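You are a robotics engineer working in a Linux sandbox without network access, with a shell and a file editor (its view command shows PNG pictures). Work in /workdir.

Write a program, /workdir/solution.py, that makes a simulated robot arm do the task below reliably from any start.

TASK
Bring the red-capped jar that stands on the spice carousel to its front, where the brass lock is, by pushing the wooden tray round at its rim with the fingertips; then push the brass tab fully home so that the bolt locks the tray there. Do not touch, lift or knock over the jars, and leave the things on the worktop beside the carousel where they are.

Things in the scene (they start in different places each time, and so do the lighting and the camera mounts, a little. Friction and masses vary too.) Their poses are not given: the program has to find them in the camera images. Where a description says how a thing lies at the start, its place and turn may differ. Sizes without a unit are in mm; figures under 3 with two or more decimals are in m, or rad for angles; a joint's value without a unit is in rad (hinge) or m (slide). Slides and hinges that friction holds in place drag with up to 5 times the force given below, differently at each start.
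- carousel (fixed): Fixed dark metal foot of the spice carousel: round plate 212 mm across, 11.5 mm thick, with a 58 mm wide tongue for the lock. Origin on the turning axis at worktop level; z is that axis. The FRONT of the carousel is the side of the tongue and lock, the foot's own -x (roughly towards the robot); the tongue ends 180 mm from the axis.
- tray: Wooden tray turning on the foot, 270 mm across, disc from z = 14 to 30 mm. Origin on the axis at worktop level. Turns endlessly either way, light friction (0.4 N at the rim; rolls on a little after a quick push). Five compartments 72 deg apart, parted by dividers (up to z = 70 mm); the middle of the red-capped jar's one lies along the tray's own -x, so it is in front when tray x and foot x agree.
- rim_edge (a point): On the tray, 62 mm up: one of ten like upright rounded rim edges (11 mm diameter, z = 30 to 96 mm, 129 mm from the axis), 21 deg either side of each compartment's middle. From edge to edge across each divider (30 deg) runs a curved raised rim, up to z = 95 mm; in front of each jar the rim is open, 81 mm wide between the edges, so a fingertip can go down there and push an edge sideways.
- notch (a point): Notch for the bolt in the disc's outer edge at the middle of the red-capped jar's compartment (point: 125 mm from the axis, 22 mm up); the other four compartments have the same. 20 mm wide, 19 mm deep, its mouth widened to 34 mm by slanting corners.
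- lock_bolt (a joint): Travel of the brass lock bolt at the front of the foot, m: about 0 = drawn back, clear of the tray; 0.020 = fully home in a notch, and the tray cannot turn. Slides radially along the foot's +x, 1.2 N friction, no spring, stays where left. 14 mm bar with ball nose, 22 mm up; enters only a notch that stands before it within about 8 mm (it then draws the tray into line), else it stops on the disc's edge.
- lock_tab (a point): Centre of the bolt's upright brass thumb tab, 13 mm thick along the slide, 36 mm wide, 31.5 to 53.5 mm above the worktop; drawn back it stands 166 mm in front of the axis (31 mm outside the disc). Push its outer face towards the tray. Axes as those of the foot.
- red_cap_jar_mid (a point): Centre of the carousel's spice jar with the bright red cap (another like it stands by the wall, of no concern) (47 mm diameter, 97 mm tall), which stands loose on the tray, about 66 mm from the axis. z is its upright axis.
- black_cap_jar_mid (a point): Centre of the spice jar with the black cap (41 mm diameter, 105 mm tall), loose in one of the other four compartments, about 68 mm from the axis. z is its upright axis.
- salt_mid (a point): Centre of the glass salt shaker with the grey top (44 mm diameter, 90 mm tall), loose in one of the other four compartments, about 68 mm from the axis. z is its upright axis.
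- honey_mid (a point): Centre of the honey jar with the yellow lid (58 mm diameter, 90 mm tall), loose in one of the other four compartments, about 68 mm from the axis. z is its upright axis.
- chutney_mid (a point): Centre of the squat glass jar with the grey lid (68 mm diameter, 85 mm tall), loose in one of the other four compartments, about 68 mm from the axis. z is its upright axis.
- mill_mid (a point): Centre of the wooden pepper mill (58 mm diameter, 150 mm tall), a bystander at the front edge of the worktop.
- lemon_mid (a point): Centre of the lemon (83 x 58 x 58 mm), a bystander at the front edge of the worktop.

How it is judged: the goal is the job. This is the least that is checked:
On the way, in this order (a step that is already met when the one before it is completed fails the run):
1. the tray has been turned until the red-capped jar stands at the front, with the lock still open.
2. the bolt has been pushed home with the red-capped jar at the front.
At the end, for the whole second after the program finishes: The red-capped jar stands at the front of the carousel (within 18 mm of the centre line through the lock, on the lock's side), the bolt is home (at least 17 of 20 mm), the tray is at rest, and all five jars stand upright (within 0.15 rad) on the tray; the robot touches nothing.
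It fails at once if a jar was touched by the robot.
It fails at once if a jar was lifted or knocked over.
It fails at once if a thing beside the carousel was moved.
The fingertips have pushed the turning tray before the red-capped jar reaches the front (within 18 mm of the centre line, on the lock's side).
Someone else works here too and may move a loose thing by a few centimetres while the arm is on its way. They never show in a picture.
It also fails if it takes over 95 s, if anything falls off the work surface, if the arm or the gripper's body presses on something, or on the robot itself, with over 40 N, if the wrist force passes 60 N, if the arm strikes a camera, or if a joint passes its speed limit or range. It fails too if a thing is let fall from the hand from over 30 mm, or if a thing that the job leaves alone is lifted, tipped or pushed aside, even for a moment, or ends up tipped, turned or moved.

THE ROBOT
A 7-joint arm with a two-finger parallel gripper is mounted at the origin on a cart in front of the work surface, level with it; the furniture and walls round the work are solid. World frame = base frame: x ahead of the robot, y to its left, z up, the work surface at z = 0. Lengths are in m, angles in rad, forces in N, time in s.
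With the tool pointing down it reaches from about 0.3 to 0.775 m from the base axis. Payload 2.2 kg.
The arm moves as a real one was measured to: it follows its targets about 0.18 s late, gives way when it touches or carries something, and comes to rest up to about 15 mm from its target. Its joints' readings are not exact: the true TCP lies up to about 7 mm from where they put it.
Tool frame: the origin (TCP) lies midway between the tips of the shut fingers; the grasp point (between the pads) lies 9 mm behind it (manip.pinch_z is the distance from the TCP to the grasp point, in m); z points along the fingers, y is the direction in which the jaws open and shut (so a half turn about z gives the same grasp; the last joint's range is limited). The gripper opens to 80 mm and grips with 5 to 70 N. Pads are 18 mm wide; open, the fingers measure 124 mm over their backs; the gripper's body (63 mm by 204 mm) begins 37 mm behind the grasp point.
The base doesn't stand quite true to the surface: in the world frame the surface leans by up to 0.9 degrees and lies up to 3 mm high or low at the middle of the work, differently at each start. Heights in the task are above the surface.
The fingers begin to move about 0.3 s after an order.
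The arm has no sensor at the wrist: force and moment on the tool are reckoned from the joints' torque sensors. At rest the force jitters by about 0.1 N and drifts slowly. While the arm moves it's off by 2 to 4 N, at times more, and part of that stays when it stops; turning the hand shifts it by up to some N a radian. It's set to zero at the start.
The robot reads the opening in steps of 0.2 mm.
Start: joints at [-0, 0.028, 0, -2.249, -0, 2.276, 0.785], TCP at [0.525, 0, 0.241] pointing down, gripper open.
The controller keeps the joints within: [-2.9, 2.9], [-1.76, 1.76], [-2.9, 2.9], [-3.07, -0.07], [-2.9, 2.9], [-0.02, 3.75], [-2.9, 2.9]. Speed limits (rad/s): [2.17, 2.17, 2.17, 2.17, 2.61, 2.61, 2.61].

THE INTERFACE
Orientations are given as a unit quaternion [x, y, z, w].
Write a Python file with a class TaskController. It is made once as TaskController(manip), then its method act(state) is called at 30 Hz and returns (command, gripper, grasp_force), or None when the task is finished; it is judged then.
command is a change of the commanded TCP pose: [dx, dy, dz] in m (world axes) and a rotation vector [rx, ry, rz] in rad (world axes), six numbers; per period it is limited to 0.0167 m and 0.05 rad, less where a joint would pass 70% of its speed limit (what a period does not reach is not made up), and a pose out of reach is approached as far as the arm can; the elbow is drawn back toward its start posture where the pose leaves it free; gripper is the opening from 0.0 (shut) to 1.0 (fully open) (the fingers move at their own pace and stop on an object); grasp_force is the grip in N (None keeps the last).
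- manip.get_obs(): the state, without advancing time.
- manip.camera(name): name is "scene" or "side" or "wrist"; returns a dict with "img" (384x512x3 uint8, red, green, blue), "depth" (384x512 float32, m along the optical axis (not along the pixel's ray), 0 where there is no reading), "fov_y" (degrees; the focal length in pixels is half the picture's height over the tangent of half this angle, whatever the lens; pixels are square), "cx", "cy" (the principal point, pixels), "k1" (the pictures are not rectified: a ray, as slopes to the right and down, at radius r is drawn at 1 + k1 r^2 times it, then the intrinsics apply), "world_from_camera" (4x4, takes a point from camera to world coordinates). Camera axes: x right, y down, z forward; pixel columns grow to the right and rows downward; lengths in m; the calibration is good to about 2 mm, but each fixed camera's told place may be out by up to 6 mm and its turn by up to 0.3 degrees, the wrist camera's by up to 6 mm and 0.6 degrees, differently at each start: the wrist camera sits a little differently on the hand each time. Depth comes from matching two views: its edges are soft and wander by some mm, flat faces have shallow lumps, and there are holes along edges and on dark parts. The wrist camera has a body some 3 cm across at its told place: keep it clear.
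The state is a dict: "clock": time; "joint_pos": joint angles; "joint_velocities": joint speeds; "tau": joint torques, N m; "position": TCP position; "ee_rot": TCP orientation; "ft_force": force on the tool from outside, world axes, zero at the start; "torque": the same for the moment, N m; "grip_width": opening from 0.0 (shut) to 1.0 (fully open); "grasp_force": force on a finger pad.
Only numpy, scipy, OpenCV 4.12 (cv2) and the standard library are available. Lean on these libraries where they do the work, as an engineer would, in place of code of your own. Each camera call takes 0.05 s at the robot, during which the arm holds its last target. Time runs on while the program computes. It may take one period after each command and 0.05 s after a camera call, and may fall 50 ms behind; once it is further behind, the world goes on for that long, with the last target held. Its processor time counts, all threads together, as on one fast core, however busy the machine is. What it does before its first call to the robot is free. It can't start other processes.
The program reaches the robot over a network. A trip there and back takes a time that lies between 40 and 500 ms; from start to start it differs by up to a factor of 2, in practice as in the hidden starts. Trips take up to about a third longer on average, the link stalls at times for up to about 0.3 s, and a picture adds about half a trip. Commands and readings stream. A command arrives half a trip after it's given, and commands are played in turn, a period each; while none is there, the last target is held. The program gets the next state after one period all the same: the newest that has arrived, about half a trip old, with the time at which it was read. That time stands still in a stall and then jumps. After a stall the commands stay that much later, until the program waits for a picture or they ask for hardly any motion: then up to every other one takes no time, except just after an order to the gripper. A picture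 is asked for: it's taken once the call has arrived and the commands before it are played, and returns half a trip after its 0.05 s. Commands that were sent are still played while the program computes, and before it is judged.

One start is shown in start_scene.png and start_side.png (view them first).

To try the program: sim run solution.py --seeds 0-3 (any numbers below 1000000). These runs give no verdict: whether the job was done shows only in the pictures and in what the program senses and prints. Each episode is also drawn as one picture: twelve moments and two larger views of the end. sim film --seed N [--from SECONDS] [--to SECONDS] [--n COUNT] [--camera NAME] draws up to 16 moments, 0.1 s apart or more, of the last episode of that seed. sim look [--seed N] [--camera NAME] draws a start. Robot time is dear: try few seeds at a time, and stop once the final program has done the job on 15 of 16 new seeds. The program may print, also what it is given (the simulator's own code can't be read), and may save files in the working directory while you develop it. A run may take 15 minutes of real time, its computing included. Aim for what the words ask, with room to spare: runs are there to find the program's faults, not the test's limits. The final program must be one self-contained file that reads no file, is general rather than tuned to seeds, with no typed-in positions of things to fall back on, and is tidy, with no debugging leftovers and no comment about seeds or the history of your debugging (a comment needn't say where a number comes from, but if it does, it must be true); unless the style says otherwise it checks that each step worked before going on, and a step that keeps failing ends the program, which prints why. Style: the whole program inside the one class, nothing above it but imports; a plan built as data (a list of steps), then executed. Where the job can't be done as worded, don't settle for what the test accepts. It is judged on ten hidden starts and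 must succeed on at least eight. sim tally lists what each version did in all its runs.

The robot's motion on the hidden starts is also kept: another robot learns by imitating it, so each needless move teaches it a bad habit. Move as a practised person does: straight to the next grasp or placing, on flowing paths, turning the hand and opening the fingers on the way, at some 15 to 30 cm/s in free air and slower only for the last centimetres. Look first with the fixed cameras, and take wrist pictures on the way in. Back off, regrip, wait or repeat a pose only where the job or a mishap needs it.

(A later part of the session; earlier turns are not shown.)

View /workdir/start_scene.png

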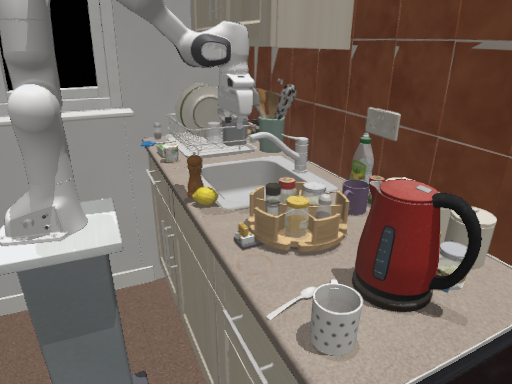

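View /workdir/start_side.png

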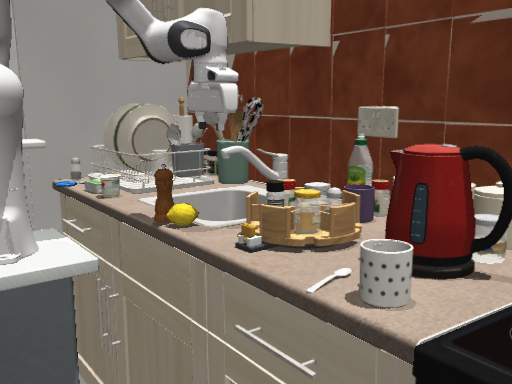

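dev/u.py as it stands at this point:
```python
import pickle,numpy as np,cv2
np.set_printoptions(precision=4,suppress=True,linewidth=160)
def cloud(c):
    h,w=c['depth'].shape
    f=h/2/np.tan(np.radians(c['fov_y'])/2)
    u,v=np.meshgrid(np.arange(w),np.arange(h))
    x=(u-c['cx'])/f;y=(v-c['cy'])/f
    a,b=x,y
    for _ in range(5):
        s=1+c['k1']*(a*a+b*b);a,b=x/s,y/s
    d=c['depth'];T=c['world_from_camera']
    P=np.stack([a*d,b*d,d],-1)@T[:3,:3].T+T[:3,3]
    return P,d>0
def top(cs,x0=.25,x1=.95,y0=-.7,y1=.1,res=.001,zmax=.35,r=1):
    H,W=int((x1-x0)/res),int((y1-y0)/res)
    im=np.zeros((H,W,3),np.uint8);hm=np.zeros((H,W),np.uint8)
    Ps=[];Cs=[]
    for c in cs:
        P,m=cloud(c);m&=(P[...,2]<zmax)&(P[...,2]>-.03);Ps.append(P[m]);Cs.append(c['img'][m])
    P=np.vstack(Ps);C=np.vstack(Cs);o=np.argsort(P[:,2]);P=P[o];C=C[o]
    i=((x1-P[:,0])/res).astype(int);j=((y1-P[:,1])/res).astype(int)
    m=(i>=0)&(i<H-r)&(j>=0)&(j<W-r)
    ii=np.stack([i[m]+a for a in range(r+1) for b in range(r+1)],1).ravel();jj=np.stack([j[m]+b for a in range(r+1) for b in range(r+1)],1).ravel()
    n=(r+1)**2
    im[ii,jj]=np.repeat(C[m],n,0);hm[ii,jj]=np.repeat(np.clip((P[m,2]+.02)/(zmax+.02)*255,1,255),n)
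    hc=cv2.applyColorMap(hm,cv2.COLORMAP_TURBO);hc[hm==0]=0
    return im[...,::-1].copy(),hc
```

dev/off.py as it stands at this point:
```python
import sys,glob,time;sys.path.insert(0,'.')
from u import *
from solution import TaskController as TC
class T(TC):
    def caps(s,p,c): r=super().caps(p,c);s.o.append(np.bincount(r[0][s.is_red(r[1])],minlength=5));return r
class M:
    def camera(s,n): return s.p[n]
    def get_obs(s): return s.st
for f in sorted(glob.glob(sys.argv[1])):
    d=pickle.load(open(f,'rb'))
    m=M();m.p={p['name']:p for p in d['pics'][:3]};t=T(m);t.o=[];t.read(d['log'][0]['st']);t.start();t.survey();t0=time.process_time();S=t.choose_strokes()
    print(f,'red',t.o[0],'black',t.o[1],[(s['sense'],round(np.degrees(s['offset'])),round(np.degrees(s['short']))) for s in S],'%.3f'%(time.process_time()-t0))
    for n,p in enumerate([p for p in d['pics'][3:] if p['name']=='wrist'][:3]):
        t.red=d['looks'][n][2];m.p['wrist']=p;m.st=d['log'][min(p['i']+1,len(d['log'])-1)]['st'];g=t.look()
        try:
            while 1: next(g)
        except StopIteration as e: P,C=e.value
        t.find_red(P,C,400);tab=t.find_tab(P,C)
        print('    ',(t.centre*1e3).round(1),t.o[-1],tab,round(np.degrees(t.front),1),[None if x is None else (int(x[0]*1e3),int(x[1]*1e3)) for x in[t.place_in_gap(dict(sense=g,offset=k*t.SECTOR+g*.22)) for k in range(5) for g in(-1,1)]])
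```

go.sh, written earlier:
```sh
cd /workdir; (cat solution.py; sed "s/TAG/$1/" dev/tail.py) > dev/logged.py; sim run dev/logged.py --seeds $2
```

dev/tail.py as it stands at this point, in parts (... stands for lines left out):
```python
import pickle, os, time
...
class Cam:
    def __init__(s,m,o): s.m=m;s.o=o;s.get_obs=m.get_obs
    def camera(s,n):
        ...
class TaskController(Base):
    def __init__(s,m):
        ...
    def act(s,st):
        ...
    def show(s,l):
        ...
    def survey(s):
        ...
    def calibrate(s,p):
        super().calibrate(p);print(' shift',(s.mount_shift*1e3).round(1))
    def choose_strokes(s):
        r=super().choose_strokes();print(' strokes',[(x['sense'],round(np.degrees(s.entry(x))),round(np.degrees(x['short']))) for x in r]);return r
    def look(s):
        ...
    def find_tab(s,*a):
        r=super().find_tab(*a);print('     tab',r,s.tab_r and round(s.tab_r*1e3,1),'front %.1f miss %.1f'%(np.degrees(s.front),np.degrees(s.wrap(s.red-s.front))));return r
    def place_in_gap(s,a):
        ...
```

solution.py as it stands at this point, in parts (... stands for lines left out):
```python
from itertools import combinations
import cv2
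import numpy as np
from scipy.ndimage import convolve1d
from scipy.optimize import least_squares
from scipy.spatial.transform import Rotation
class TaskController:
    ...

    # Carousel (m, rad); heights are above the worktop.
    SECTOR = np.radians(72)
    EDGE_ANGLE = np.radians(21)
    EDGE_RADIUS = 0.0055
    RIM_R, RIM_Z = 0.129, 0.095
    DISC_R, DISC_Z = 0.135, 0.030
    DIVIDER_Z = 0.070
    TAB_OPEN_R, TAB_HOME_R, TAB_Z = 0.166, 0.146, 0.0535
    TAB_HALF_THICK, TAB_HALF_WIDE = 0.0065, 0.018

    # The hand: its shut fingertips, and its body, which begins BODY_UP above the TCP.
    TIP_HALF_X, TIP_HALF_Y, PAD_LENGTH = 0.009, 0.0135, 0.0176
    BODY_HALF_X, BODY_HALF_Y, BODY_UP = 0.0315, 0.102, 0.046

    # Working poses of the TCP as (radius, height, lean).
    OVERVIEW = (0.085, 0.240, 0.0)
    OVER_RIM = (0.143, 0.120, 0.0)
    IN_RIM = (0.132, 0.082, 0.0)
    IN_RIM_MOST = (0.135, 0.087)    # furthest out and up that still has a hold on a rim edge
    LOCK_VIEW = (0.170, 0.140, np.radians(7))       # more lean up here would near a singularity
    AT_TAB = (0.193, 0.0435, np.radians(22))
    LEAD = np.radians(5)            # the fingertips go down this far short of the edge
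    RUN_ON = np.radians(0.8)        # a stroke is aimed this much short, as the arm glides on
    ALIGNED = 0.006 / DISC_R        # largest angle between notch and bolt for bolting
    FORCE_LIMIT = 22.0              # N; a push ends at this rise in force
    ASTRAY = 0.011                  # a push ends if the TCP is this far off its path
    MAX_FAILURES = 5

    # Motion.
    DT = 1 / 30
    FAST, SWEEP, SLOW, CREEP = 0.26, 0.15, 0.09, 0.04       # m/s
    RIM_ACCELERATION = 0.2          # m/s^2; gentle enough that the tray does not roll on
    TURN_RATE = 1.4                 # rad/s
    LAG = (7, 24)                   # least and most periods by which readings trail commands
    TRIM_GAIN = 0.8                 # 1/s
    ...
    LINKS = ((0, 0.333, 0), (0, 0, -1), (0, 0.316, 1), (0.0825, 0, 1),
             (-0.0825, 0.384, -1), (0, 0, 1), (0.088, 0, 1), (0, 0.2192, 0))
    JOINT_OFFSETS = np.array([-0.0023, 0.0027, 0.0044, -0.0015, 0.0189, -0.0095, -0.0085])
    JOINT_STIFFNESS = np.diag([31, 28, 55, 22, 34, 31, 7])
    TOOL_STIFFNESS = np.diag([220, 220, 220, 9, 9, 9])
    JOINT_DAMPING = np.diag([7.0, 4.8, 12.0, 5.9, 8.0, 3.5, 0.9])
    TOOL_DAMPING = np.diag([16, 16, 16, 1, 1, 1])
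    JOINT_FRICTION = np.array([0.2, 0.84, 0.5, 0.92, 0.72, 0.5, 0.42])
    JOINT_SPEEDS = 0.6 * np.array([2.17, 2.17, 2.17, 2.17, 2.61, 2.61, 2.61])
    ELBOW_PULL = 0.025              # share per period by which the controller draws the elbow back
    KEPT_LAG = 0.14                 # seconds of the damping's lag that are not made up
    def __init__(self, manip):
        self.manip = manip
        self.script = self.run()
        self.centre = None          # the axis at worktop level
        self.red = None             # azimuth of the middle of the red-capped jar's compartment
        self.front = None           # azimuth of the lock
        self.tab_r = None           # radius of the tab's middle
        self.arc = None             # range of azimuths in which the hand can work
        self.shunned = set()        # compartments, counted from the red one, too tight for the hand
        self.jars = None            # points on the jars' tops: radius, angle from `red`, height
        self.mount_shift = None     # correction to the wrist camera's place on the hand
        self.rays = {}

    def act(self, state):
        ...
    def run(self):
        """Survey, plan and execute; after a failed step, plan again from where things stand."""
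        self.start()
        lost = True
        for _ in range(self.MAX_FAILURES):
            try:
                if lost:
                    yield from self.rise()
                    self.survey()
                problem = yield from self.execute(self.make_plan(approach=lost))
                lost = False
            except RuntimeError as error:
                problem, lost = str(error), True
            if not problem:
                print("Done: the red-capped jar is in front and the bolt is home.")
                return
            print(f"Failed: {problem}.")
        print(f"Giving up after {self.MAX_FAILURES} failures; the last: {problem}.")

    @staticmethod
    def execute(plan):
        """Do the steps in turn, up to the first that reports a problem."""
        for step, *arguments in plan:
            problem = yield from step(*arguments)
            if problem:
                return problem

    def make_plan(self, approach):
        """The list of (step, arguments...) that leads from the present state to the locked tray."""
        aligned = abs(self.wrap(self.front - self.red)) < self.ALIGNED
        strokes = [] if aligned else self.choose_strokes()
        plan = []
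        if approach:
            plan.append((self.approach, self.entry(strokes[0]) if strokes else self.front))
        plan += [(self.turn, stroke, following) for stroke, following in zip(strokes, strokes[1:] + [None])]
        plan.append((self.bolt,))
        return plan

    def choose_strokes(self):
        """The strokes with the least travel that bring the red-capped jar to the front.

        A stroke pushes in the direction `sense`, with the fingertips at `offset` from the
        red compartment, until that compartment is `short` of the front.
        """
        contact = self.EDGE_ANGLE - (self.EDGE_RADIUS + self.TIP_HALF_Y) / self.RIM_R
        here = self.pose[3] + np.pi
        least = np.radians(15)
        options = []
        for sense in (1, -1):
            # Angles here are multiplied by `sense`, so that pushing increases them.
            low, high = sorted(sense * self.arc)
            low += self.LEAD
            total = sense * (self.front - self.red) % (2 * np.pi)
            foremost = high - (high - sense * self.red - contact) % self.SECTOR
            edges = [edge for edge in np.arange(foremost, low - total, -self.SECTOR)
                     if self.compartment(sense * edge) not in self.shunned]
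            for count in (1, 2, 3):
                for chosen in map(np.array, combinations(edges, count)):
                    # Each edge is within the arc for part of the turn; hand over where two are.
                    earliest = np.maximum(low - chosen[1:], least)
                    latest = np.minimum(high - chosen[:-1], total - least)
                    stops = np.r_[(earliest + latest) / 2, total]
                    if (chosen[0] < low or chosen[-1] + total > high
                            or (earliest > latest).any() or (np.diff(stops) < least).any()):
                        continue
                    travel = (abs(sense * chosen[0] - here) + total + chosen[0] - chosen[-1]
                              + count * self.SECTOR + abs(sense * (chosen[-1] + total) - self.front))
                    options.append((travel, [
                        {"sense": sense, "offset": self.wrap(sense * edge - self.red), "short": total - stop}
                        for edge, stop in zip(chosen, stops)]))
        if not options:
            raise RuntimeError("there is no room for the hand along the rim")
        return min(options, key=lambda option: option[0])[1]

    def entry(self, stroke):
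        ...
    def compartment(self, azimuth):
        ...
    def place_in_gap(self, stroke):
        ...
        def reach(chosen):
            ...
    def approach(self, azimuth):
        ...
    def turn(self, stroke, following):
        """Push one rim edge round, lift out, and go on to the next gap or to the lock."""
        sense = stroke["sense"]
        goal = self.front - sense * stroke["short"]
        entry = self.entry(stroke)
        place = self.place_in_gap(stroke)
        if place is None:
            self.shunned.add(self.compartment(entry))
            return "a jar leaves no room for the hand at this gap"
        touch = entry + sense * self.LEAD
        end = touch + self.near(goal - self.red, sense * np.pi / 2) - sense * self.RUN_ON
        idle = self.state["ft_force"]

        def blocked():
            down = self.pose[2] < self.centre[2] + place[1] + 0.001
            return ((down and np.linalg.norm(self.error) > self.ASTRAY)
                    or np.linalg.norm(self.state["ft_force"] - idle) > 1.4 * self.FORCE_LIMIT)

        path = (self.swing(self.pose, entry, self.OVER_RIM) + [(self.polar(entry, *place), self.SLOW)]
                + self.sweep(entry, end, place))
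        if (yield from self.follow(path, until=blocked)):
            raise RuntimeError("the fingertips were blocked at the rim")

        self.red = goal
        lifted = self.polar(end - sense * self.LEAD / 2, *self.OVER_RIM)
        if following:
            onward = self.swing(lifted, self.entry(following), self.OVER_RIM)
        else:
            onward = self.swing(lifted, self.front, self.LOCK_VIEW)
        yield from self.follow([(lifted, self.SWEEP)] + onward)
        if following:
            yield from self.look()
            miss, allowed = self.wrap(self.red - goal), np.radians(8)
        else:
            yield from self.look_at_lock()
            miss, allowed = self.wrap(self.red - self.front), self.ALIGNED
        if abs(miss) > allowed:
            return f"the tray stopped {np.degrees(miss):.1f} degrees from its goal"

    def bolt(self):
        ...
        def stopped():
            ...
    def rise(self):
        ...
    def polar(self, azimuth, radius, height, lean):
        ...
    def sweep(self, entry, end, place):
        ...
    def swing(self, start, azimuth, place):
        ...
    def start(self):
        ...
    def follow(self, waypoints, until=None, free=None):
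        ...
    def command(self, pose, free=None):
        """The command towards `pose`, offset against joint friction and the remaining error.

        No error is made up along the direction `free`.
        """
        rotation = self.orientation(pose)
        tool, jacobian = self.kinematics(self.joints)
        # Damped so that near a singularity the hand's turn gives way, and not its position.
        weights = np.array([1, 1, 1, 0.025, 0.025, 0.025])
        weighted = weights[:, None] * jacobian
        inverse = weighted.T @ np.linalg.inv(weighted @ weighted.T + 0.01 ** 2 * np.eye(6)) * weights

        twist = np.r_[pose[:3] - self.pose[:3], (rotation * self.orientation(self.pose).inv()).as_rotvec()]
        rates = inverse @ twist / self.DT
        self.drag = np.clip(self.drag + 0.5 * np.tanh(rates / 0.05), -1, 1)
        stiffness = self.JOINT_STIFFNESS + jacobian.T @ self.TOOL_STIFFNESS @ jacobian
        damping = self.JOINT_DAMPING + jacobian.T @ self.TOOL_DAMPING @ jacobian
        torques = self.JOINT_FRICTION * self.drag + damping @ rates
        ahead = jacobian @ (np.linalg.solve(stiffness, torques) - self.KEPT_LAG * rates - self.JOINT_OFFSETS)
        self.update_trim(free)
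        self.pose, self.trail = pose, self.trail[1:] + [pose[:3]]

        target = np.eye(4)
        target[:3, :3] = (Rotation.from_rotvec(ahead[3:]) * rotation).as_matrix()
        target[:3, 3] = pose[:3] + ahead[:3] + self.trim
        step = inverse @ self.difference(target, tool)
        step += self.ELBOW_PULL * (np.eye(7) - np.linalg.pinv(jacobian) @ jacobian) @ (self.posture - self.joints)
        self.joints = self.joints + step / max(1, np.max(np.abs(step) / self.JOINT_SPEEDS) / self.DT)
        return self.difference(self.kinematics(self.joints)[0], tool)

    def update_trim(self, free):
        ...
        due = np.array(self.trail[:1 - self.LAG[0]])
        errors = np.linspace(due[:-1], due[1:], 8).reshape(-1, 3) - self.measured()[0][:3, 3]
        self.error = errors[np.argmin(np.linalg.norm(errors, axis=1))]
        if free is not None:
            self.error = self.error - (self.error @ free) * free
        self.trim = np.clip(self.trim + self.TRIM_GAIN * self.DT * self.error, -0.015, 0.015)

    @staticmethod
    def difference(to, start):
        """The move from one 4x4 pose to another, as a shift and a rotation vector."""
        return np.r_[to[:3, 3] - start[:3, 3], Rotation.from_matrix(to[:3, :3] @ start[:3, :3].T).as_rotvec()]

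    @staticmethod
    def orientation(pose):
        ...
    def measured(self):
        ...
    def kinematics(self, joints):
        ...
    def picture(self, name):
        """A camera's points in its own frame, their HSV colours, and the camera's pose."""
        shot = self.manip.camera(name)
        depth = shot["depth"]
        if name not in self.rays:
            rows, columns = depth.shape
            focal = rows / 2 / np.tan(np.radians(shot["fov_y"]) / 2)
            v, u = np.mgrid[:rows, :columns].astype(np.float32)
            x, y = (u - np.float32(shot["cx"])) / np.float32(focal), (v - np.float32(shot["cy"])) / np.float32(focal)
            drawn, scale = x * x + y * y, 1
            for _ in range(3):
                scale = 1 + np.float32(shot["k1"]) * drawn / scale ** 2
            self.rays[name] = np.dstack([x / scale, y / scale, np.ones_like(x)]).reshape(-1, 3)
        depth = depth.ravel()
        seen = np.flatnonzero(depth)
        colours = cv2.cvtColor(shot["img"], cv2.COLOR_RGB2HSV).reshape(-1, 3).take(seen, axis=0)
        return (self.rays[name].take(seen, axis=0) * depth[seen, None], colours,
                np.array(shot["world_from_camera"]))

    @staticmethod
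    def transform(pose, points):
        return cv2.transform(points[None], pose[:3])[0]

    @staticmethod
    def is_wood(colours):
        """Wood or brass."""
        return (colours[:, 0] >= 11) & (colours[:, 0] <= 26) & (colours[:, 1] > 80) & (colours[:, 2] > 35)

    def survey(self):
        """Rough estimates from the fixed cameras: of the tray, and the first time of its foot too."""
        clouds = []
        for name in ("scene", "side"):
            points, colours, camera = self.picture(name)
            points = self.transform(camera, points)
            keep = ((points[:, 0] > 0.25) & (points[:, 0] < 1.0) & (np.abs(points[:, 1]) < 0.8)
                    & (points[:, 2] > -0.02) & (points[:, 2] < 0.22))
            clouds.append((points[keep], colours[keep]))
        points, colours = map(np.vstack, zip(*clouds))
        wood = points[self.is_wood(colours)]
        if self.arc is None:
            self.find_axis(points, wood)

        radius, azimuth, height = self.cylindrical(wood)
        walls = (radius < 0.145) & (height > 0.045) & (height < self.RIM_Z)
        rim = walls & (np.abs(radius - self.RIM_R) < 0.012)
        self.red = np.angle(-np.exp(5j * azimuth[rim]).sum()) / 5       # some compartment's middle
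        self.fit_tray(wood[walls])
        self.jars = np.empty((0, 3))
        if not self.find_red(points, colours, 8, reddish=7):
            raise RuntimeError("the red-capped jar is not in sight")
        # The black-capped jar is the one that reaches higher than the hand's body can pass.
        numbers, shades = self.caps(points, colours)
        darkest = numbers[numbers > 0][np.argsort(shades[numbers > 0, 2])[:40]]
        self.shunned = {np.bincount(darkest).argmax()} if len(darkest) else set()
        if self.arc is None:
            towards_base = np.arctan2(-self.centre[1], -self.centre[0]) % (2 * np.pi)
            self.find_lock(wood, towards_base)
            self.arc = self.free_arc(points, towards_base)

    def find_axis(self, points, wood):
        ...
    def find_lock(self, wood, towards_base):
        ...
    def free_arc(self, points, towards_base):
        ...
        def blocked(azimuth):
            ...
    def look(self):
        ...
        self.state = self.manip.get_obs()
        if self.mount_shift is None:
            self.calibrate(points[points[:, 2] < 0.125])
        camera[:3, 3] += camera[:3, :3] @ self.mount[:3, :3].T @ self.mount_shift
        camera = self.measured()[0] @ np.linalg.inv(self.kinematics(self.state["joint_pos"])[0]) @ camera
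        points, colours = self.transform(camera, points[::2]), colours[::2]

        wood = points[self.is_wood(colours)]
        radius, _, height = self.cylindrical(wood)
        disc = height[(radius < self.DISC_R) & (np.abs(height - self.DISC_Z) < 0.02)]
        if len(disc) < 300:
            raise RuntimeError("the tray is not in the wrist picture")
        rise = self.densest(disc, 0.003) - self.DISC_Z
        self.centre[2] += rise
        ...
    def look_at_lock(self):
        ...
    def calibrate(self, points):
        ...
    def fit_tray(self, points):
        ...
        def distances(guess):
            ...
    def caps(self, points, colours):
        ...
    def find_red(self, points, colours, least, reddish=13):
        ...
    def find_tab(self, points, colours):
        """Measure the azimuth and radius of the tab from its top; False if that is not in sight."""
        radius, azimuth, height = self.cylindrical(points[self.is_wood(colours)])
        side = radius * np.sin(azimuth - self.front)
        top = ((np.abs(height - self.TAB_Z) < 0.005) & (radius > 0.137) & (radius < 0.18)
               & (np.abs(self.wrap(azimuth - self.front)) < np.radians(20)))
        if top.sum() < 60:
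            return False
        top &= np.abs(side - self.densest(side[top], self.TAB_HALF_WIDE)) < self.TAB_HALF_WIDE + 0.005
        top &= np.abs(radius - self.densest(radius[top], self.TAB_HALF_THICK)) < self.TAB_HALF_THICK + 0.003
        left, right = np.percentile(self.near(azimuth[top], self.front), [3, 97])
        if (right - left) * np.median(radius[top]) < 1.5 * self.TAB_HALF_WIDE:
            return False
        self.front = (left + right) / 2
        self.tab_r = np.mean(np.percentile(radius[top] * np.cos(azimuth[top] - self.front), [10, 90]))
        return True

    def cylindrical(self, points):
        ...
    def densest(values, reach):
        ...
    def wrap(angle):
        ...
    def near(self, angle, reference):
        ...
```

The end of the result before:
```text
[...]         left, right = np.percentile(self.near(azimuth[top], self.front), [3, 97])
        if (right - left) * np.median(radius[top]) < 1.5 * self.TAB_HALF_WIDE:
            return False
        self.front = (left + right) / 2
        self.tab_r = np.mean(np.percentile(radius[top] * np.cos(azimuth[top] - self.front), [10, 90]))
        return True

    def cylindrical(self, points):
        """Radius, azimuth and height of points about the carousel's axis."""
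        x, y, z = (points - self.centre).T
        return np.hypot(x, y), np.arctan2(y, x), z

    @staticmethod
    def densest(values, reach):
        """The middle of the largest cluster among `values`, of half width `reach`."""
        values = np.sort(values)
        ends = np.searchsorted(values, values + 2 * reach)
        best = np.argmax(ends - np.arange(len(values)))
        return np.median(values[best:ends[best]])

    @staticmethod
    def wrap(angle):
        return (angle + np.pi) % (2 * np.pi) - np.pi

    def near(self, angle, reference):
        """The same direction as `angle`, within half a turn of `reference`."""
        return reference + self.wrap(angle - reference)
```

```bash
cd /workdir; cat > dev/chk.py <<'E'
import sys,glob;sys.path.insert(0,'.')
from u import *
from solution import TaskController as TC
class M:
    def camera(s,n): return s.p[n]
    def get_obs(s): return s.st
def by(p):
    P,m=cloud(p);h=cv2.cvtColor(p['img'],cv2.COLOR_RGB2HSV);m&=(P[...,0]>.35)&(P[...,0]<.52)&(P[...,1]>-.13)&(P[...,1]<.3)&(P[...,2]>.02)&(P[...,2]<.1)&(h[...,1]>120)
    return [np.median(P[m&q][:,:2],0)*1e3 for q in((h[...,0]>25)&(h[...,0]<36),(h[...,0]<18))]
seen=set()
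for f in sorted(glob.glob(sys.argv[1]),reverse=True):
    if f[7:] in seen: continue
    seen.add(f[7:]);d=pickle.load(open(f,'rb'))
    m=M();m.p={p['name']:p for p in d['pics'][:3]};t=TC(m);m.st=t.state=d['log'][0]['st'];t.start();t.survey();o=''
    P,C,T=t.picture('scene');P=t.transform(T,P);r,a,h=t.cylindrical(P);b=t.wrap(a-t.red);q=(h>.105)&(h<.14)&(r<.125)&(abs(b)<.63)&(C[:,1]>70)&((C[:,0]<14)|(C[:,0]>170))
    o+='survey (%.0f %.0f) '%(np.median((r*np.cos(b))[q])*1e3,np.median((r*np.sin(b))[q])*1e3)
    for n,p in enumerate([p for p in d['pics'][3:] if p['name']=='wrist'][:4]):
        t.red=d['looks'][n][2];m.p['wrist']=p;m.st=d['log'][min(p['i']+1,len(d['log'])-1)]['st'];g=t.look()
        try:
            while 1: next(g)
        except StopIteration as e: P,C=e.value
        r,a,h=t.cylindrical(P);b=t.wrap(a-t.red);q=(h>.123)&(h<.132)&(r<.125)&(abs(b)<.63)
        if q.sum()<500:o+='- ';continue
        lo,hi=np.percentile(np.c_[r*np.cos(b),r*np.sin(b)][q]*1e3,[1,99],axis=0);o+='(%.0f %.1f w%.0f) '%(hi[0]-20.5,(lo[1]+hi[1])/2,hi[1]-lo[1])
    A,B=by(d['pics'][1]),by(d['pics'][-1])
    print(f[5:-4],o,'lemon',A[0].round(),(B[0]-A[0]).round(),'mill',(B[1]-A[1]).round())
E
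python dev/chk.py 'data/[CDEF]_*' 2>&1 | grep -v -i -e warn -e 'ret'
```

```text
F_1450_4330 survey (64 -3) - (75 4.5 w41) (76 5.0 w40) (76 4.8 w41)  lemon [421. -51.] [ 3. 10.] mill [-1.  3.]
F_1394_4543 survey (62 -13) (64 2.4 w40) (69 2.3 w39) (69 1.7 w40)  lemon [420. -55.] [ 1. 18.] mill [-1. -2.]
F_1390_4453 survey (55 -16) - (67 -3.9 w41) (68 -2.6 w39) (68 -2.8 w39)  lemon [409. -51.] [ 1. -5.] mill [-2. -0.]
F_1360_4660 survey (78 -18) (93 -17.4 w39) (93 -18.1 w40) (93 -18.3 w40)  lemon [414. -27.] [ 1. -1.] mill [-1. -1.]
F_1238_4435 survey (71 24) (82 11.1 w39) (85 9.7 w42) (84 9.3 w42)  lemon [416. -58.] [-3.  0.] mill [ 1. -1.]
F_1187_4225 survey (80 -12) - (72 1.5 w42) (73 2.7 w39) (73 2.4 w39)  lemon [ 417. -104.] [-3.  2.] mill [0. 0.]
E_1539_4727 survey (95 -6) (78 -3.4 w39) (80 -2.5 w41) (80 -2.7 w41)  lemon [416. -71.] [0. 5.] mill [-1.  0.]
E_1502_4588 survey (77 9) (66 4.5 w40) (69 5.5 w34) (69 5.2 w37)  lemon [411. -49.] [2. 2.] mill [nan nan]
E_1467_4417 survey (92 9) (84 -2.5 w40) (85 -2.2 w41) (85 -2.1 w41) (86 -1.9 w41)  lemon [411. -51.] [ 1. -0.] mill [-1. -0.]
E_1409_4403 survey (48 -0) - (67 -0.2 w42) (68 -1.1 w39) (68 -1.1 w39)  lemon [414. -76.] [ 7. -3.] mill [nan nan]
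E_1230_4596 survey (77 -5) (63 -4.7 w40) (65 -4.3 w40) (65 -3.9 w40)  lemon [411. -96.] [ 1. -0.] mill [-1. -1.]
D_1454_4286 survey (101 -6) (90 -13.0 w39) (92 -12.5 w41) (91 -12.6 w40)  lemon [413. -83.] [-1. -2.] mill [-4. -2.]
D_1394_4483 survey (56 13) (66 1.2 w39) (69 -0.2 w38) (69 -0.5 w42)  lemon [ 408. -104.] [ 2. -2.] mill [-0. -0.]
D_1366_4400 survey (93 -20) - (79 -13.1 w41) (80 -12.3 w41) (81 -12.4 w40)  lemon [408. -56.] [1. 1.] mill [ 1. -2.]
D_1297_4392 survey (70 -9) (84 -4.1 w40) (86 -4.9 w41) (86 -4.5 w40)  lemon [415. -95.] [-2.  4.] mill [-0. -3.]
C_1611_4692 survey (79 -10) (72 3.7 w40) (74 4.1 w41) (74 3.4 w41)  lemon [410. -61.] [9. 1.] mill [-2.  0.]
C_1259_4628 survey (65 -11) (66 -0.6 w39) (69 -0.1 w38) (69 0.5 w42)  lemon [405. -62.] [5. 0.] mill [ 2. -2.]
C_1214_4238 survey (59 7) (74 8.2 w40) (76 7.6 w41) (75 7.8 w42)  lemon [417. -90.] [ 3. -1.] mill [ 4. -2.]
```

```bash
cd /workdir; python - <<'E'
import pickle,cv2,numpy as np
rows=[]
for f in('F_1394_4543','F_1450_4330','C_1611_4692','F_1360_4660'):
    d=pickle.load(open('data/%s.pkl'%f,'rb'));p=[x['img'][...,::-1] for x in d['pics']]
    z=lambda im:cv2.resize(im[140:245,165:305],(512,384),interpolation=cv2.INTER_CUBIC)
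    rows.append(np.hstack([z(p[1]),z(p[-1]),p[0],p[-2]]))
cv2.imwrite('a.png',np.vstack(rows))
E
```

View /workdir/a.png

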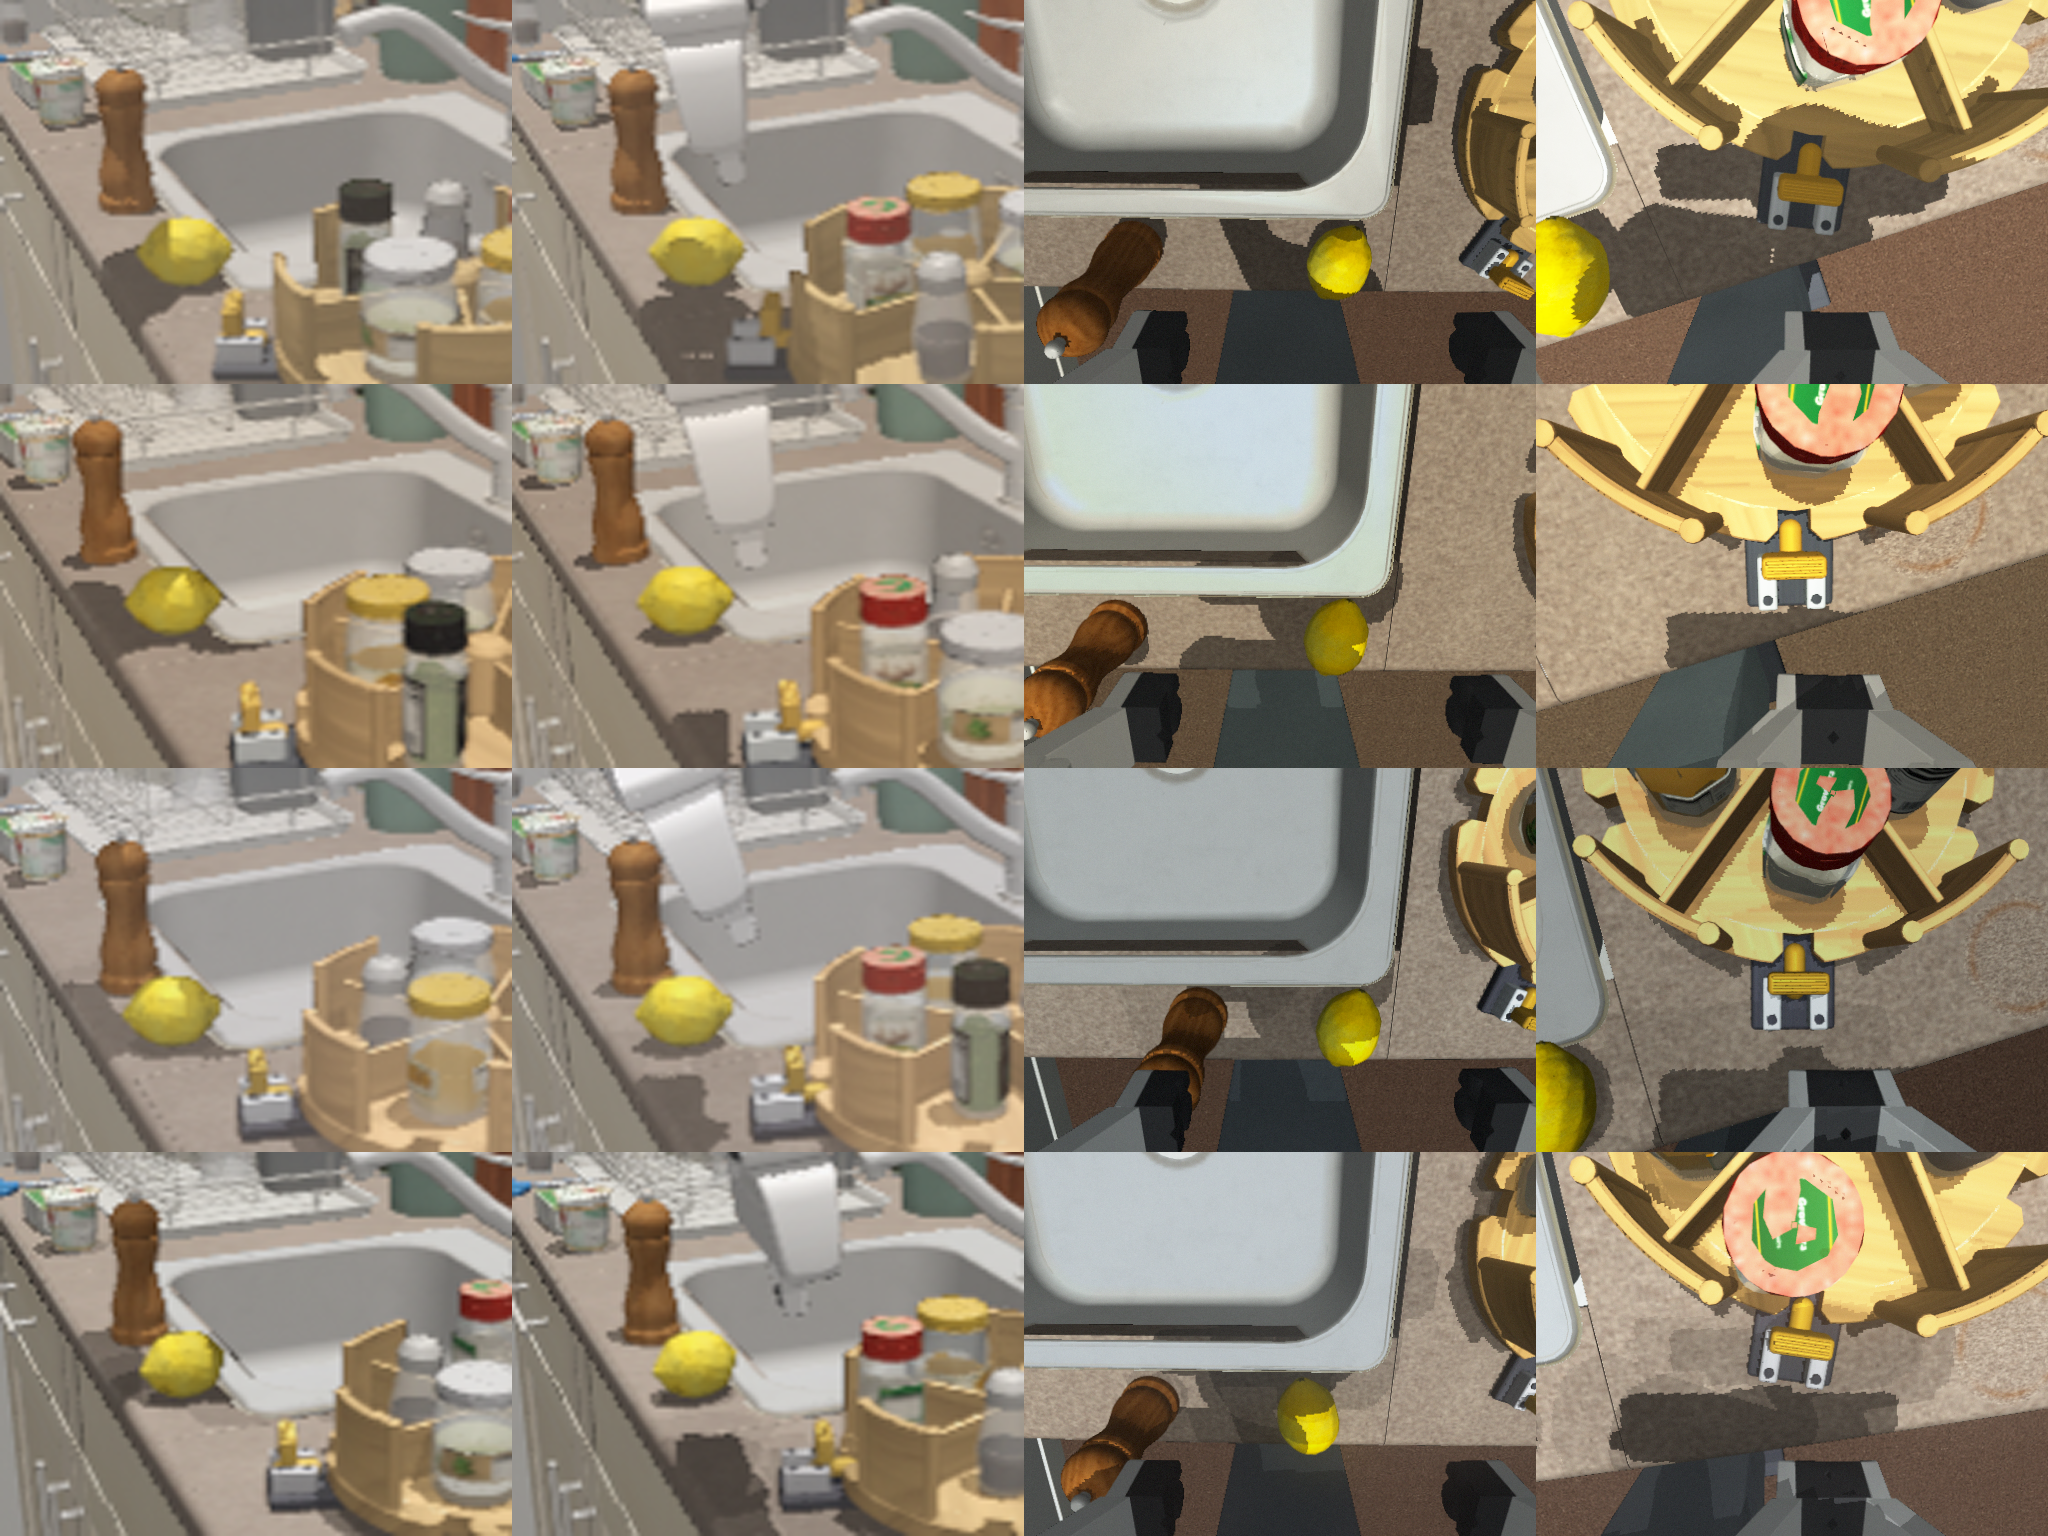

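```bash
cd /workdir; python - <<'E'
s=open('solution.py').read()
def between(a,b,new):
    global s
    i=s.index(a);j=s.index(b,i);s=s[:i]+new+s[j:]
def rep(a,b,n=1):
    global s
    assert s.count(a)==n,(a,s.count(a))
    s=s.replace(a,b)
rep("    DIVIDER_Z = 0.070\n","    DIVIDER_Z = 0.070\n    RED_CAP_R, RED_CAP_Z = 0.020, 0.127\n    IN_FRONT = 0.018                # the red jar's largest distance from the lock's centre line\n")
rep("MAX_FAILURES = 5","MAX_FAILURES = 6")
rep("""        aligned = abs(self.wrap(self.front - self.red)) < self.ALIGNED
        strokes = [] if aligned else self.choose_strokes()
""","""        aim, tolerance = self.aim()
        strokes = [] if abs(self.wrap(self.red - aim)) < tolerance else self.choose_strokes(aim)
""")
rep('''    def choose_strokes(self):
        """The strokes with the least travel that bring the red-capped jar to the front.
''','''    def aim(self):
        """The azimuth that the red compartment is to have for bolting, and the tolerance on it.

        For a jar that stands well to one side, the notch's play is used to centre it better.
        """
        outward, aside = self.red_jar()
        room = self.IN_FRONT - 0.002
        narrowest = np.radians(1.8)
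        low = np.clip((-room - aside) / outward, -self.ALIGNED, self.ALIGNED - narrowest)
        high = np.clip((room - aside) / outward, narrowest - self.ALIGNED, self.ALIGNED)
        return self.front + (low + high) / 2, (high - low) / 2

    def red_jar(self):
        """The red jar's place along and across its compartment; the middle if not yet measured."""
        radius, angle, height = self.jars.T
        cap = (np.abs(self.wrap(angle)) < self.SECTOR / 2) & (np.abs(height - self.RED_CAP_Z) < 0.004)
        if cap.sum() > 300:
            right, left = np.percentile((radius * np.sin(angle))[cap], [1, 99])
            if left - right > 1.7 * self.RED_CAP_R:
                return np.percentile((radius * np.cos(angle))[cap], 99) - self.RED_CAP_R, (left + right) / 2
        return self.RIM_R / 2, 0.0

    def choose_strokes(self, aim):
        """The strokes with the least travel that turn the red compartment to `aim`.
''')
rep("is `short` of the front.","is `short` of its aim.")
rep("total = sense * (self.front - self.red) %","total = sense * (aim - self.red) %")
rep('goal = self.front - sense * stroke["short"]','goal = self.aim()[0] - sense * stroke["short"]')
between("            miss, allowed = self.wrap(self.red - goal)","    def bolt(",'''            tolerance = np.radians(8)
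        else:
            yield from self.look_at_lock()
            goal, tolerance = self.aim()
        miss = self.wrap(self.red - goal)
        if abs(miss) > tolerance:
            return f"the tray stopped {np.degrees(miss):.1f} degrees from its goal"

''')
rep('''                print("Done: the red-capped jar is in front and the bolt is home.")
''','''                self.report()
''')
rep('''    @staticmethod
    def execute(''','''    def report(self):
        outward, aside = self.red_jar()
        off_line = abs(aside + outward * self.wrap(self.red - self.front))
        outcome = "Done" if off_line < self.IN_FRONT else "Locked, but the jar stands too far to one side"
        print(f"{outcome}: the red-capped jar is {1000 * off_line:.1f} mm from the centre line, "
              f"and the bolt is {1000 * (self.TAB_OPEN_R - self.tab_r):.1f} mm in.")

    @staticmethod
    def execute(''')
between("    def is_wood(","    def survey(",'''    def is_wood(colours, yellowest=31):
        """Wood or brass; the brighter the light, the yellower they look."""
        hue, saturation, value = colours.T
        return (hue >= 11) & (hue <= yellowest) & (saturation > 75) & (value > 35)

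''')
rep("        wood = points[self.is_wood(colours)]\n        if self.arc is None","        wood = points[self.is_wood(colours, yellowest=26)]      # leaves out the lemon\n        if self.arc is None")
rep("< np.radians(20)))","< np.radians(14)))")
rep('''            v, u = np.mgrid[:rows, :columns].astype(np.float32)
            x, y = (u - np.float32(shot["cx"])) / np.float32(focal), (v - np.float32(shot["cy"])) / np.float32(focal)
''','''            v, u = np.mgrid[:rows, :columns]
            x, y = np.float32((u - shot["cx"]) / focal), np.float32((v - shot["cy"]) / focal)
''')
rep("        step += self.ELBOW_PULL * (np.eye(7) - np.linalg.pinv(jacobian) @ jacobian) @ (self.posture - self.joints)\n","        null_space = np.eye(7) - np.linalg.pinv(jacobian) @ jacobian\n        step += self.ELBOW_PULL * null_space @ (self.posture - self.joints)\n")
rep("        self.script = self.run()\n","        self.state = None\n        self.script = self.run()\n")
rep("        self.rays = {}\n","        self.rays = {}              # each camera's undistorted pixel rays\n")
open('solution.py','w').write(s)
t=open('dev/tail.py').read()
t=t.replace("def choose_strokes(s):","def choose_strokes(s,a):").replace("super().choose_strokes()","super().choose_strokes(a)").replace("s.wrap(s.red-s.front))));","s.wrap(s.red-s.front))),'jar',np.round(s.red_jar(),4),'aim',np.degrees(np.array(s.aim())-[s.front,0]).round(1));")
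open('dev/tail.py','w').write(t)
E
cat > dev/off.py <<'E'
import sys,glob;sys.path.insert(0,'.')
from u import *
from solution import TaskController as TC
class M:
    def camera(s,n): return s.p[n]
    def get_obs(s): return s.st
for f in sorted(glob.glob(sys.argv[1])):
    d=pickle.load(open(f,'rb'))
    m=M();m.p={p['name']:p for p in d['pics'][:3]};t=TC(m);m.st=t.state=d['log'][0]['st'];t.start();t.survey();o=[np.degrees([t.wrap(t.red-d['looks'][0][2]),t.front-d['looks'][-1][3]]).round(1)]
    for n,p in enumerate([p for p in d['pics'][3:] if p['name']=='wrist'][:4]):
        t.red=d['looks'][n][2];m.p['wrist']=p;m.st=d['log'][min(p['i']+1,len(d['log'])-1)]['st'];g=t.look()
        try:
            while 1: next(g)
        except StopIteration as e: P,C=e.value
        o.append('%.1f/%.1f %d%d j%.1f'%(np.degrees(t.red-d['looks'][n][2]),np.linalg.norm(t.centre-d['looks'][n][1])*1e3,t.find_red(P,C,200),t.find_tab(P,C),t.red_jar()[1]*1e3))
    print(f[5:11],*o,sep=' | ')
E
python dev/off.py 'data/[EF]_*'; bash dev/go.sh G 16; sed -n 195,400p solution.py
```

```text
E_1230 | [0.4 1.4] | 0.0/0.0 11 j-4.7 | 0.1/0.1 11 j-4.4 | -0.0/0.6 11 j-4.3
E_1409 | [0.7 3.2] | 0.0/0.0 01 j0.0 | -0.0/0.0 10 j-0.2 | 0.0/0.0 11 j-0.2 | 0.0/0.5 11 j-0.3
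E_1467 | [0.  0.9] | 0.0/0.1 11 j-2.7 | -0.0/0.0 11 j-2.3 | 0.0/0.1 11 j-2.2 | 0.0/0.8 11 j-2.2
E_1502 | [2.8 1.3] | 0.1/0.2 11 j4.5 | -0.0/0.0 11 j4.5 | 0.0/0.7 11 j4.7
E_1539 | [-0.1  1.2] | -0.0/0.1 11 j-3.3 | -0.0/0.2 11 j-2.7 | 0.0/0.4 11 j-2.8
F_1187 | [ 0.7 -0.1] | 0.0/0.1 01 j0.0 | -0.0/0.1 10 j1.6 | -0.1/0.2 11 j1.7 | -0.1/0.7 11 j1.8
F_1238 | [-0.2  1.7] | 0.0/0.0 11 j11.1 | -0.1/0.0 11 j9.9 | 0.1/2.4 11 j9.7
F_1360 | [1.7 2.9] | 0.1/0.1 11 j-17.4 | 0.1/0.1 11 j-18.1 | -0.0/1.7 11 j-18.2
F_1390 | [-0.2  0.7] | -0.0/0.0 01 j0.0 | -0.0/0.1 10 j-3.9 | 0.0/0.1 11 j-3.7 | -0.0/2.4 11 j-3.7
F_1394 | [1.8 1. ] | 0.0/0.1 11 j2.3 | 0.1/0.2 11 j2.4 | 0.1/0.6 11 j2.2
F_1450 | [0.7 2.2] | 0.0/0.0 01 j0.0 | 0.0/0.0 10 j4.4 | -0.1/0.2 11 j4.5 | -0.0/1.5 11 j4.5
seed 16: ran (11.22 s)
  peaks (forces smoothed over 0.04 s; joint_speed as a share of its limit): {'wrist_N': 16.9, 'joint_speed': 0.51}
  printed:
    0.0 survey [ 589.8 -276.6    4.2] red 83.5 front 166.0 tab None
     arc [ 72. 245.] shun {np.int64(3)}
     strokes [(1, 91, 0)]
     shift [3.5 0.9 2.7]
    1.9 look 117/127 77/118 85/116 - 106/120 [ 592.  -277.3    3.6] red 81.9 front 166.0 tab None
         tab True 163.4 front 163.1 miss -81.2 jar [ 0.0928 -0.0174] aim [1.6 0.9]
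         gap 0 [0.1325 0.087  0.    ]
    5.9 look 116/127 - - - - [ 592.1 -277.5    3.7] red 165.1 front 163.1 tab 163.4
         tab True 163.9 front 163.1 miss 2.0 jar [ 0.0936 -0.0178] aim [1.6 0.9]
    9.8 look 116/127 - - - - [ 592.  -277.2    3.7] red 164.3 front 163.1 tab 163.9
         tab True 146.0 front 162.8 miss 1.5 jar [ 0.0937 -0.018 ] aim [1.6 0.9]
    Done: the red-capped jar is 15.6 mm from the centre line, and the bolt is 20.0 mm in.
    G_1360_4660
seed 16 drawn, picture: /workdir/pics/film_45_16.png
1 run
            raise RuntimeError("there is no room for the hand along the rim")
        return min(options, key=lambda option: option[0])[1]

    def entry(self, stroke):
        """Azimuth at which the fingertips go down for a stroke."""
        return self.near(self.red + stroke["offset"] - stroke["sense"] * self.LEAD, self.arc.mean())

    def compartment(self, azimuth):
        """Number of the compartment at `azimuth`, counted anticlockwise from the red one."""
        return np.round((azimuth - self.red) / self.SECTOR).astype(int) % 5

    def place_in_gap(self, stroke):
        """The (radius, height, lean) at which a stroke clears the jars; None if there is none."""
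        radius, height, lean = self.IN_RIM
        furthest, highest = self.IN_RIM_MOST
        jar_r, jar_angle, jar_z = self.jars.T
        middle = stroke["offset"] - stroke["sense"] * self.LEAD / 2
        apart = np.maximum(np.abs(self.wrap(jar_angle - middle)) - self.LEAD / 2, 0)
        outward, aside = jar_r * np.cos(apart), jar_r * np.sin(apart)

        def reach(chosen):
            return np.sort(outward[chosen])[-15] if chosen.sum() > 30 else 0.0

        # The hand's body passes over the short jars, over the red one if it is held high,
        # and only beside the black one.
        red = np.abs(self.wrap(jar_angle)) < self.SECTOR / 2
        fingers_clear = reach(aside < 0.025) + self.TIP_HALF_X + 0.009
        body_clear = reach(~red & (jar_z > height + self.BODY_UP)) + self.BODY_HALF_X + 0.005
        if max(fingers_clear, body_clear) > furthest:
            return None
        radius = np.clip(max(fingers_clear, body_clear) + 0.005, radius, furthest)
        return radius, highest if reach(red) + self.BODY_HALF_X + 0.010 > radius else height, lean

    # ----------------------------------------------------------------- steps
    # A step yields commands. It returns None if it worked and a problem if it fell short;
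    # it raises RuntimeError if it has lost track of the tray.

    def approach(self, azimuth):
        """Fly in over the first gap, shutting the fingers, and measure the carousel from above."""
        view = self.polar(azimuth, *self.OVERVIEW)
        yield from self.follow([(0.08 * self.pose + 0.92 * view, self.FAST), (view, self.FAST / 2)])
        for _ in range(60):
            if self.state["grip_width"] < 0.03:
                break
            yield self.command(self.pose)
        expected = self.red
        points, colours = yield from self.look()
        self.find_red(points, colours, 300)
        self.find_tab(points, colours)
        if abs(self.wrap(self.red - expected)) > np.radians(8):
            return "the tray does not stand as the fixed cameras saw it"

    def turn(self, stroke, following):
        """Push one rim edge round, lift out, and go on to the next gap or to the lock."""
        sense = stroke["sense"]
        goal = self.aim()[0] - sense * stroke["short"]
        entry = self.entry(stroke)
        place = self.place_in_gap(stroke)
        if place is None:
            self.shunned.add(self.compartment(entry))
            return "a jar leaves no room for the hand at this gap"
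        touch = entry + sense * self.LEAD
        end = touch + self.near(goal - self.red, sense * np.pi / 2) - sense * self.RUN_ON
        idle = self.state["ft_force"]

        def blocked():
            down = self.pose[2] < self.centre[2] + place[1] + 0.001
            return ((down and np.linalg.norm(self.error) > self.ASTRAY)
                    or np.linalg.norm(self.state["ft_force"] - idle) > 1.4 * self.FORCE_LIMIT)

        path = (self.swing(self.pose, entry, self.OVER_RIM) + [(self.polar(entry, *place), self.SLOW)]
                + self.sweep(entry, end, place))
        if (yield from self.follow(path, until=blocked)):
            raise RuntimeError("the fingertips were blocked at the rim")

        self.red = goal
        lifted = self.polar(end - sense * self.LEAD / 2, *self.OVER_RIM)
        if following:
            onward = self.swing(lifted, self.entry(following), self.OVER_RIM)
        else:
            onward = self.swing(lifted, self.front, self.LOCK_VIEW)
        yield from self.follow([(lifted, self.SWEEP)] + onward)
        if following:
            yield from self.look()
            tolerance = np.radians(8)
        else:
            yield from self.look_at_lock()
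            goal, tolerance = self.aim()
        miss = self.wrap(self.red - goal)
        if abs(miss) > tolerance:
            return f"the tray stopped {np.degrees(miss):.1f} degrees from its goal"

    def bolt(self):
        """Push the tab until it stops, withdraw, and see that the bolt is home."""
        radius, height, outward_lean = self.AT_TAB
        inward = -np.array([np.cos(self.front), np.sin(self.front), 0])
        # Only the lean's share along the slide takes the wrist camera away from the red jar.
        tab = self.polar(self.front, self.TAB_HOME_R, 0, 0)[:2]
        lean = outward_lean / max(inward[:2] @ tab / np.linalg.norm(tab), 0.88)
        home = self.TAB_HOME_R + self.TAB_HALF_THICK + self.TIP_HALF_X * np.cos(outward_lean)
        idle = self.state["ft_force"]

        def stopped():
            if self.pose[2] > self.centre[2] + height + 0.001:
                return False
            tool, jacobian = self.measured()
            speed = jacobian[:3] @ self.state["joint_velocities"] @ inward
            return ((self.cylindrical(tool[:3, 3])[0] < home + 0.004 and speed < 0.015)
                    or (idle - self.state["ft_force"]) @ inward > self.FORCE_LIMIT
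                    or np.linalg.norm(self.error) > self.ASTRAY)

        # The arm gives way, so its target has to go well past home.
        view = (self.polar(self.front, *self.LOCK_VIEW), 0.6 * self.FAST)
        yield from self.follow([view,
                                (self.polar(self.front, radius, height + 0.03, 0.7 * lean), 0.6 * self.FAST),
                                (self.polar(self.front, radius, height, lean), self.SLOW),
                                (self.polar(self.front, home - 0.035, height, lean), self.CREEP)],
                               until=stopped, free=inward)
        yield from self.follow([(self.polar(self.front, home + 0.014, height + 0.004, lean), self.SWEEP),
                                (self.polar(self.front, radius - 0.005, height + 0.03, 0.8 * lean), self.SWEEP),
                                view], free=inward)
        yield from self.look_at_lock()
        if self.tab_r > self.TAB_HOME_R + 0.0025:
            return f"the bolt is {1000 * (self.tab_r - self.TAB_HOME_R):.0f} mm short of home"

    def rise(self):
        """Go straight up out of the fixed cameras' way, if the hand is down at the carousel."""
        if self.pose[2] < self.OVERVIEW[1] - 0.02:
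            yield from self.follow([(np.r_[self.pose[:2], self.OVERVIEW[1], self.pose[3], 0], self.SWEEP)])

    # ---------------------------------------------------------------- motion

    def polar(self, azimuth, radius, height, lean):
        x, y, z = self.centre + [radius * np.cos(azimuth), radius * np.sin(azimuth), height]
        return np.array([x, y, z, azimuth - np.pi, lean])

    def sweep(self, entry, end, place):
        """Waypoints along the rim, slow at the first touch of the edge and at the end."""
        azimuths = np.linspace(entry, end, 60)[1:]
        pushed = self.RIM_R * np.maximum(np.abs(azimuths - entry) - self.LEAD, 0)
        left = self.RIM_R * np.abs(end - azimuths)
        squares = np.minimum(0.07 ** 2 + 4 * self.RIM_ACCELERATION * pushed,
                             self.CREEP ** 2 + 2 * self.RIM_ACCELERATION * left)
        return [(self.polar(azimuth, *place), speed)
                for azimuth, speed in zip(azimuths, np.minimum(np.sqrt(squares), self.SWEEP))]

    def swing(self, start, azimuth, place):
        """Waypoints in free air round the axis, from the pose `start` to `place` at `azimuth`."""
        radius, _, height = self.cylindrical(start[:3])
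        begin = [start[3] + np.pi, radius, height, start[4]]
        return [(self.polar(*p), self.FAST) for p in np.linspace(begin, [azimuth, *place], 20)[1:]]

    def start(self):
        """Take over the arm at rest, and note where the wrist camera is told to sit on the hand."""
        self.posture = self.state["joint_pos"]
        self.joints = self.posture                  # the controller's joint targets, as modelled
        position = self.kinematics(self.posture + self.JOINT_OFFSETS)[0][:3, 3]
        self.pose = np.r_[position, 0, 0]           # the pose that the TCP is meant to have
        self.trail = [position] * self.LAG[1]       # its latest positions, oldest first
        self.error = np.zeros(3)                    # how far the TCP is off that trail
        self.trim = np.zeros(3)                     # the integral of that error
        self.drag = np.zeros(7)                     # the way each joint last moved, -1 to 1
        self.clock = self.state["clock"]
        tool = self.kinematics(self.posture)[0]
        self.mount = np.linalg.inv(tool) @ self.manip.camera("wrist")["world_from_camera"]

    def follow(self, waypoints, until=None, free=None):
        """Move through (pose, speed) waypoints, rounding off corners and changes of speed.

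        Returns True if `until` cut the move short.
        """
        poses = np.array([self.pose] + [pose for pose, _ in waypoints])
        moves = np.diff(poses, axis=0)
        moves[:, 3] -= np.diff(np.arctan2(poses[:, 1], poses[:, 0]))     # the last joint's share
        spans = np.maximum(np.linalg.norm(moves[:, :3], axis=1) / [speed for _, speed in waypoints],
                           np.linalg.norm(moves[:, 3:], axis=1) / self.TURN_RATE)
        times = np.r_[0, np.cumsum(spans + 1e-6)]
        window = np.hanning(13)[1:-1]
        ticks = self.DT * np.arange(-4, np.ceil(times[-1] / self.DT) + 6)
        track = np.column_stack([np.interp(ticks, times, column) for column in poses.T])
        for pose in convolve1d(track, window / window.sum(), axis=0, mode="nearest"):
            if until and until():
                return True
            yield self.command(pose, free)
        return False

    def command(self, pose, free=None):
        """The command towards `pose`, offset against joint friction and the remaining error.

        No error is made up along the direction `free`.
        """
        rotation = self.orientation(pose)
        tool, jacobian = self.kinematics(self.joints)
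        # Damped so that near a singularity the hand's turn gives way, and not its position.
        weights = np.array([1, 1, 1, 0.025, 0.025, 0.025])
        weighted = weights[:, None] * jacobian
        inverse = weighted.T @ np.linalg.inv(weighted @ weighted.T + 0.01 ** 2 * np.eye(6)) * weights

        twist = np.r_[pose[:3] - self.pose[:3], (rotation * self.orientation(self.pose).inv()).as_rotvec()]
        rates = inverse @ twist / self.DT
        self.drag = np.clip(self.drag + 0.5 * np.tanh(rates / 0.05), -1, 1)
        stiffness = self.JOINT_STIFFNESS + jacobian.T @ self.TOOL_STIFFNESS @ jacobian
        damping = self.JOINT_DAMPING + jacobian.T @ self.TOOL_DAMPING @ jacobian
        torques = self.JOINT_FRICTION * self.drag + damping @ rates
        ahead = jacobian @ (np.linalg.solve(stiffness, torques) - self.KEPT_LAG * rates - self.JOINT_OFFSETS)
        self.update_trim(free)
```

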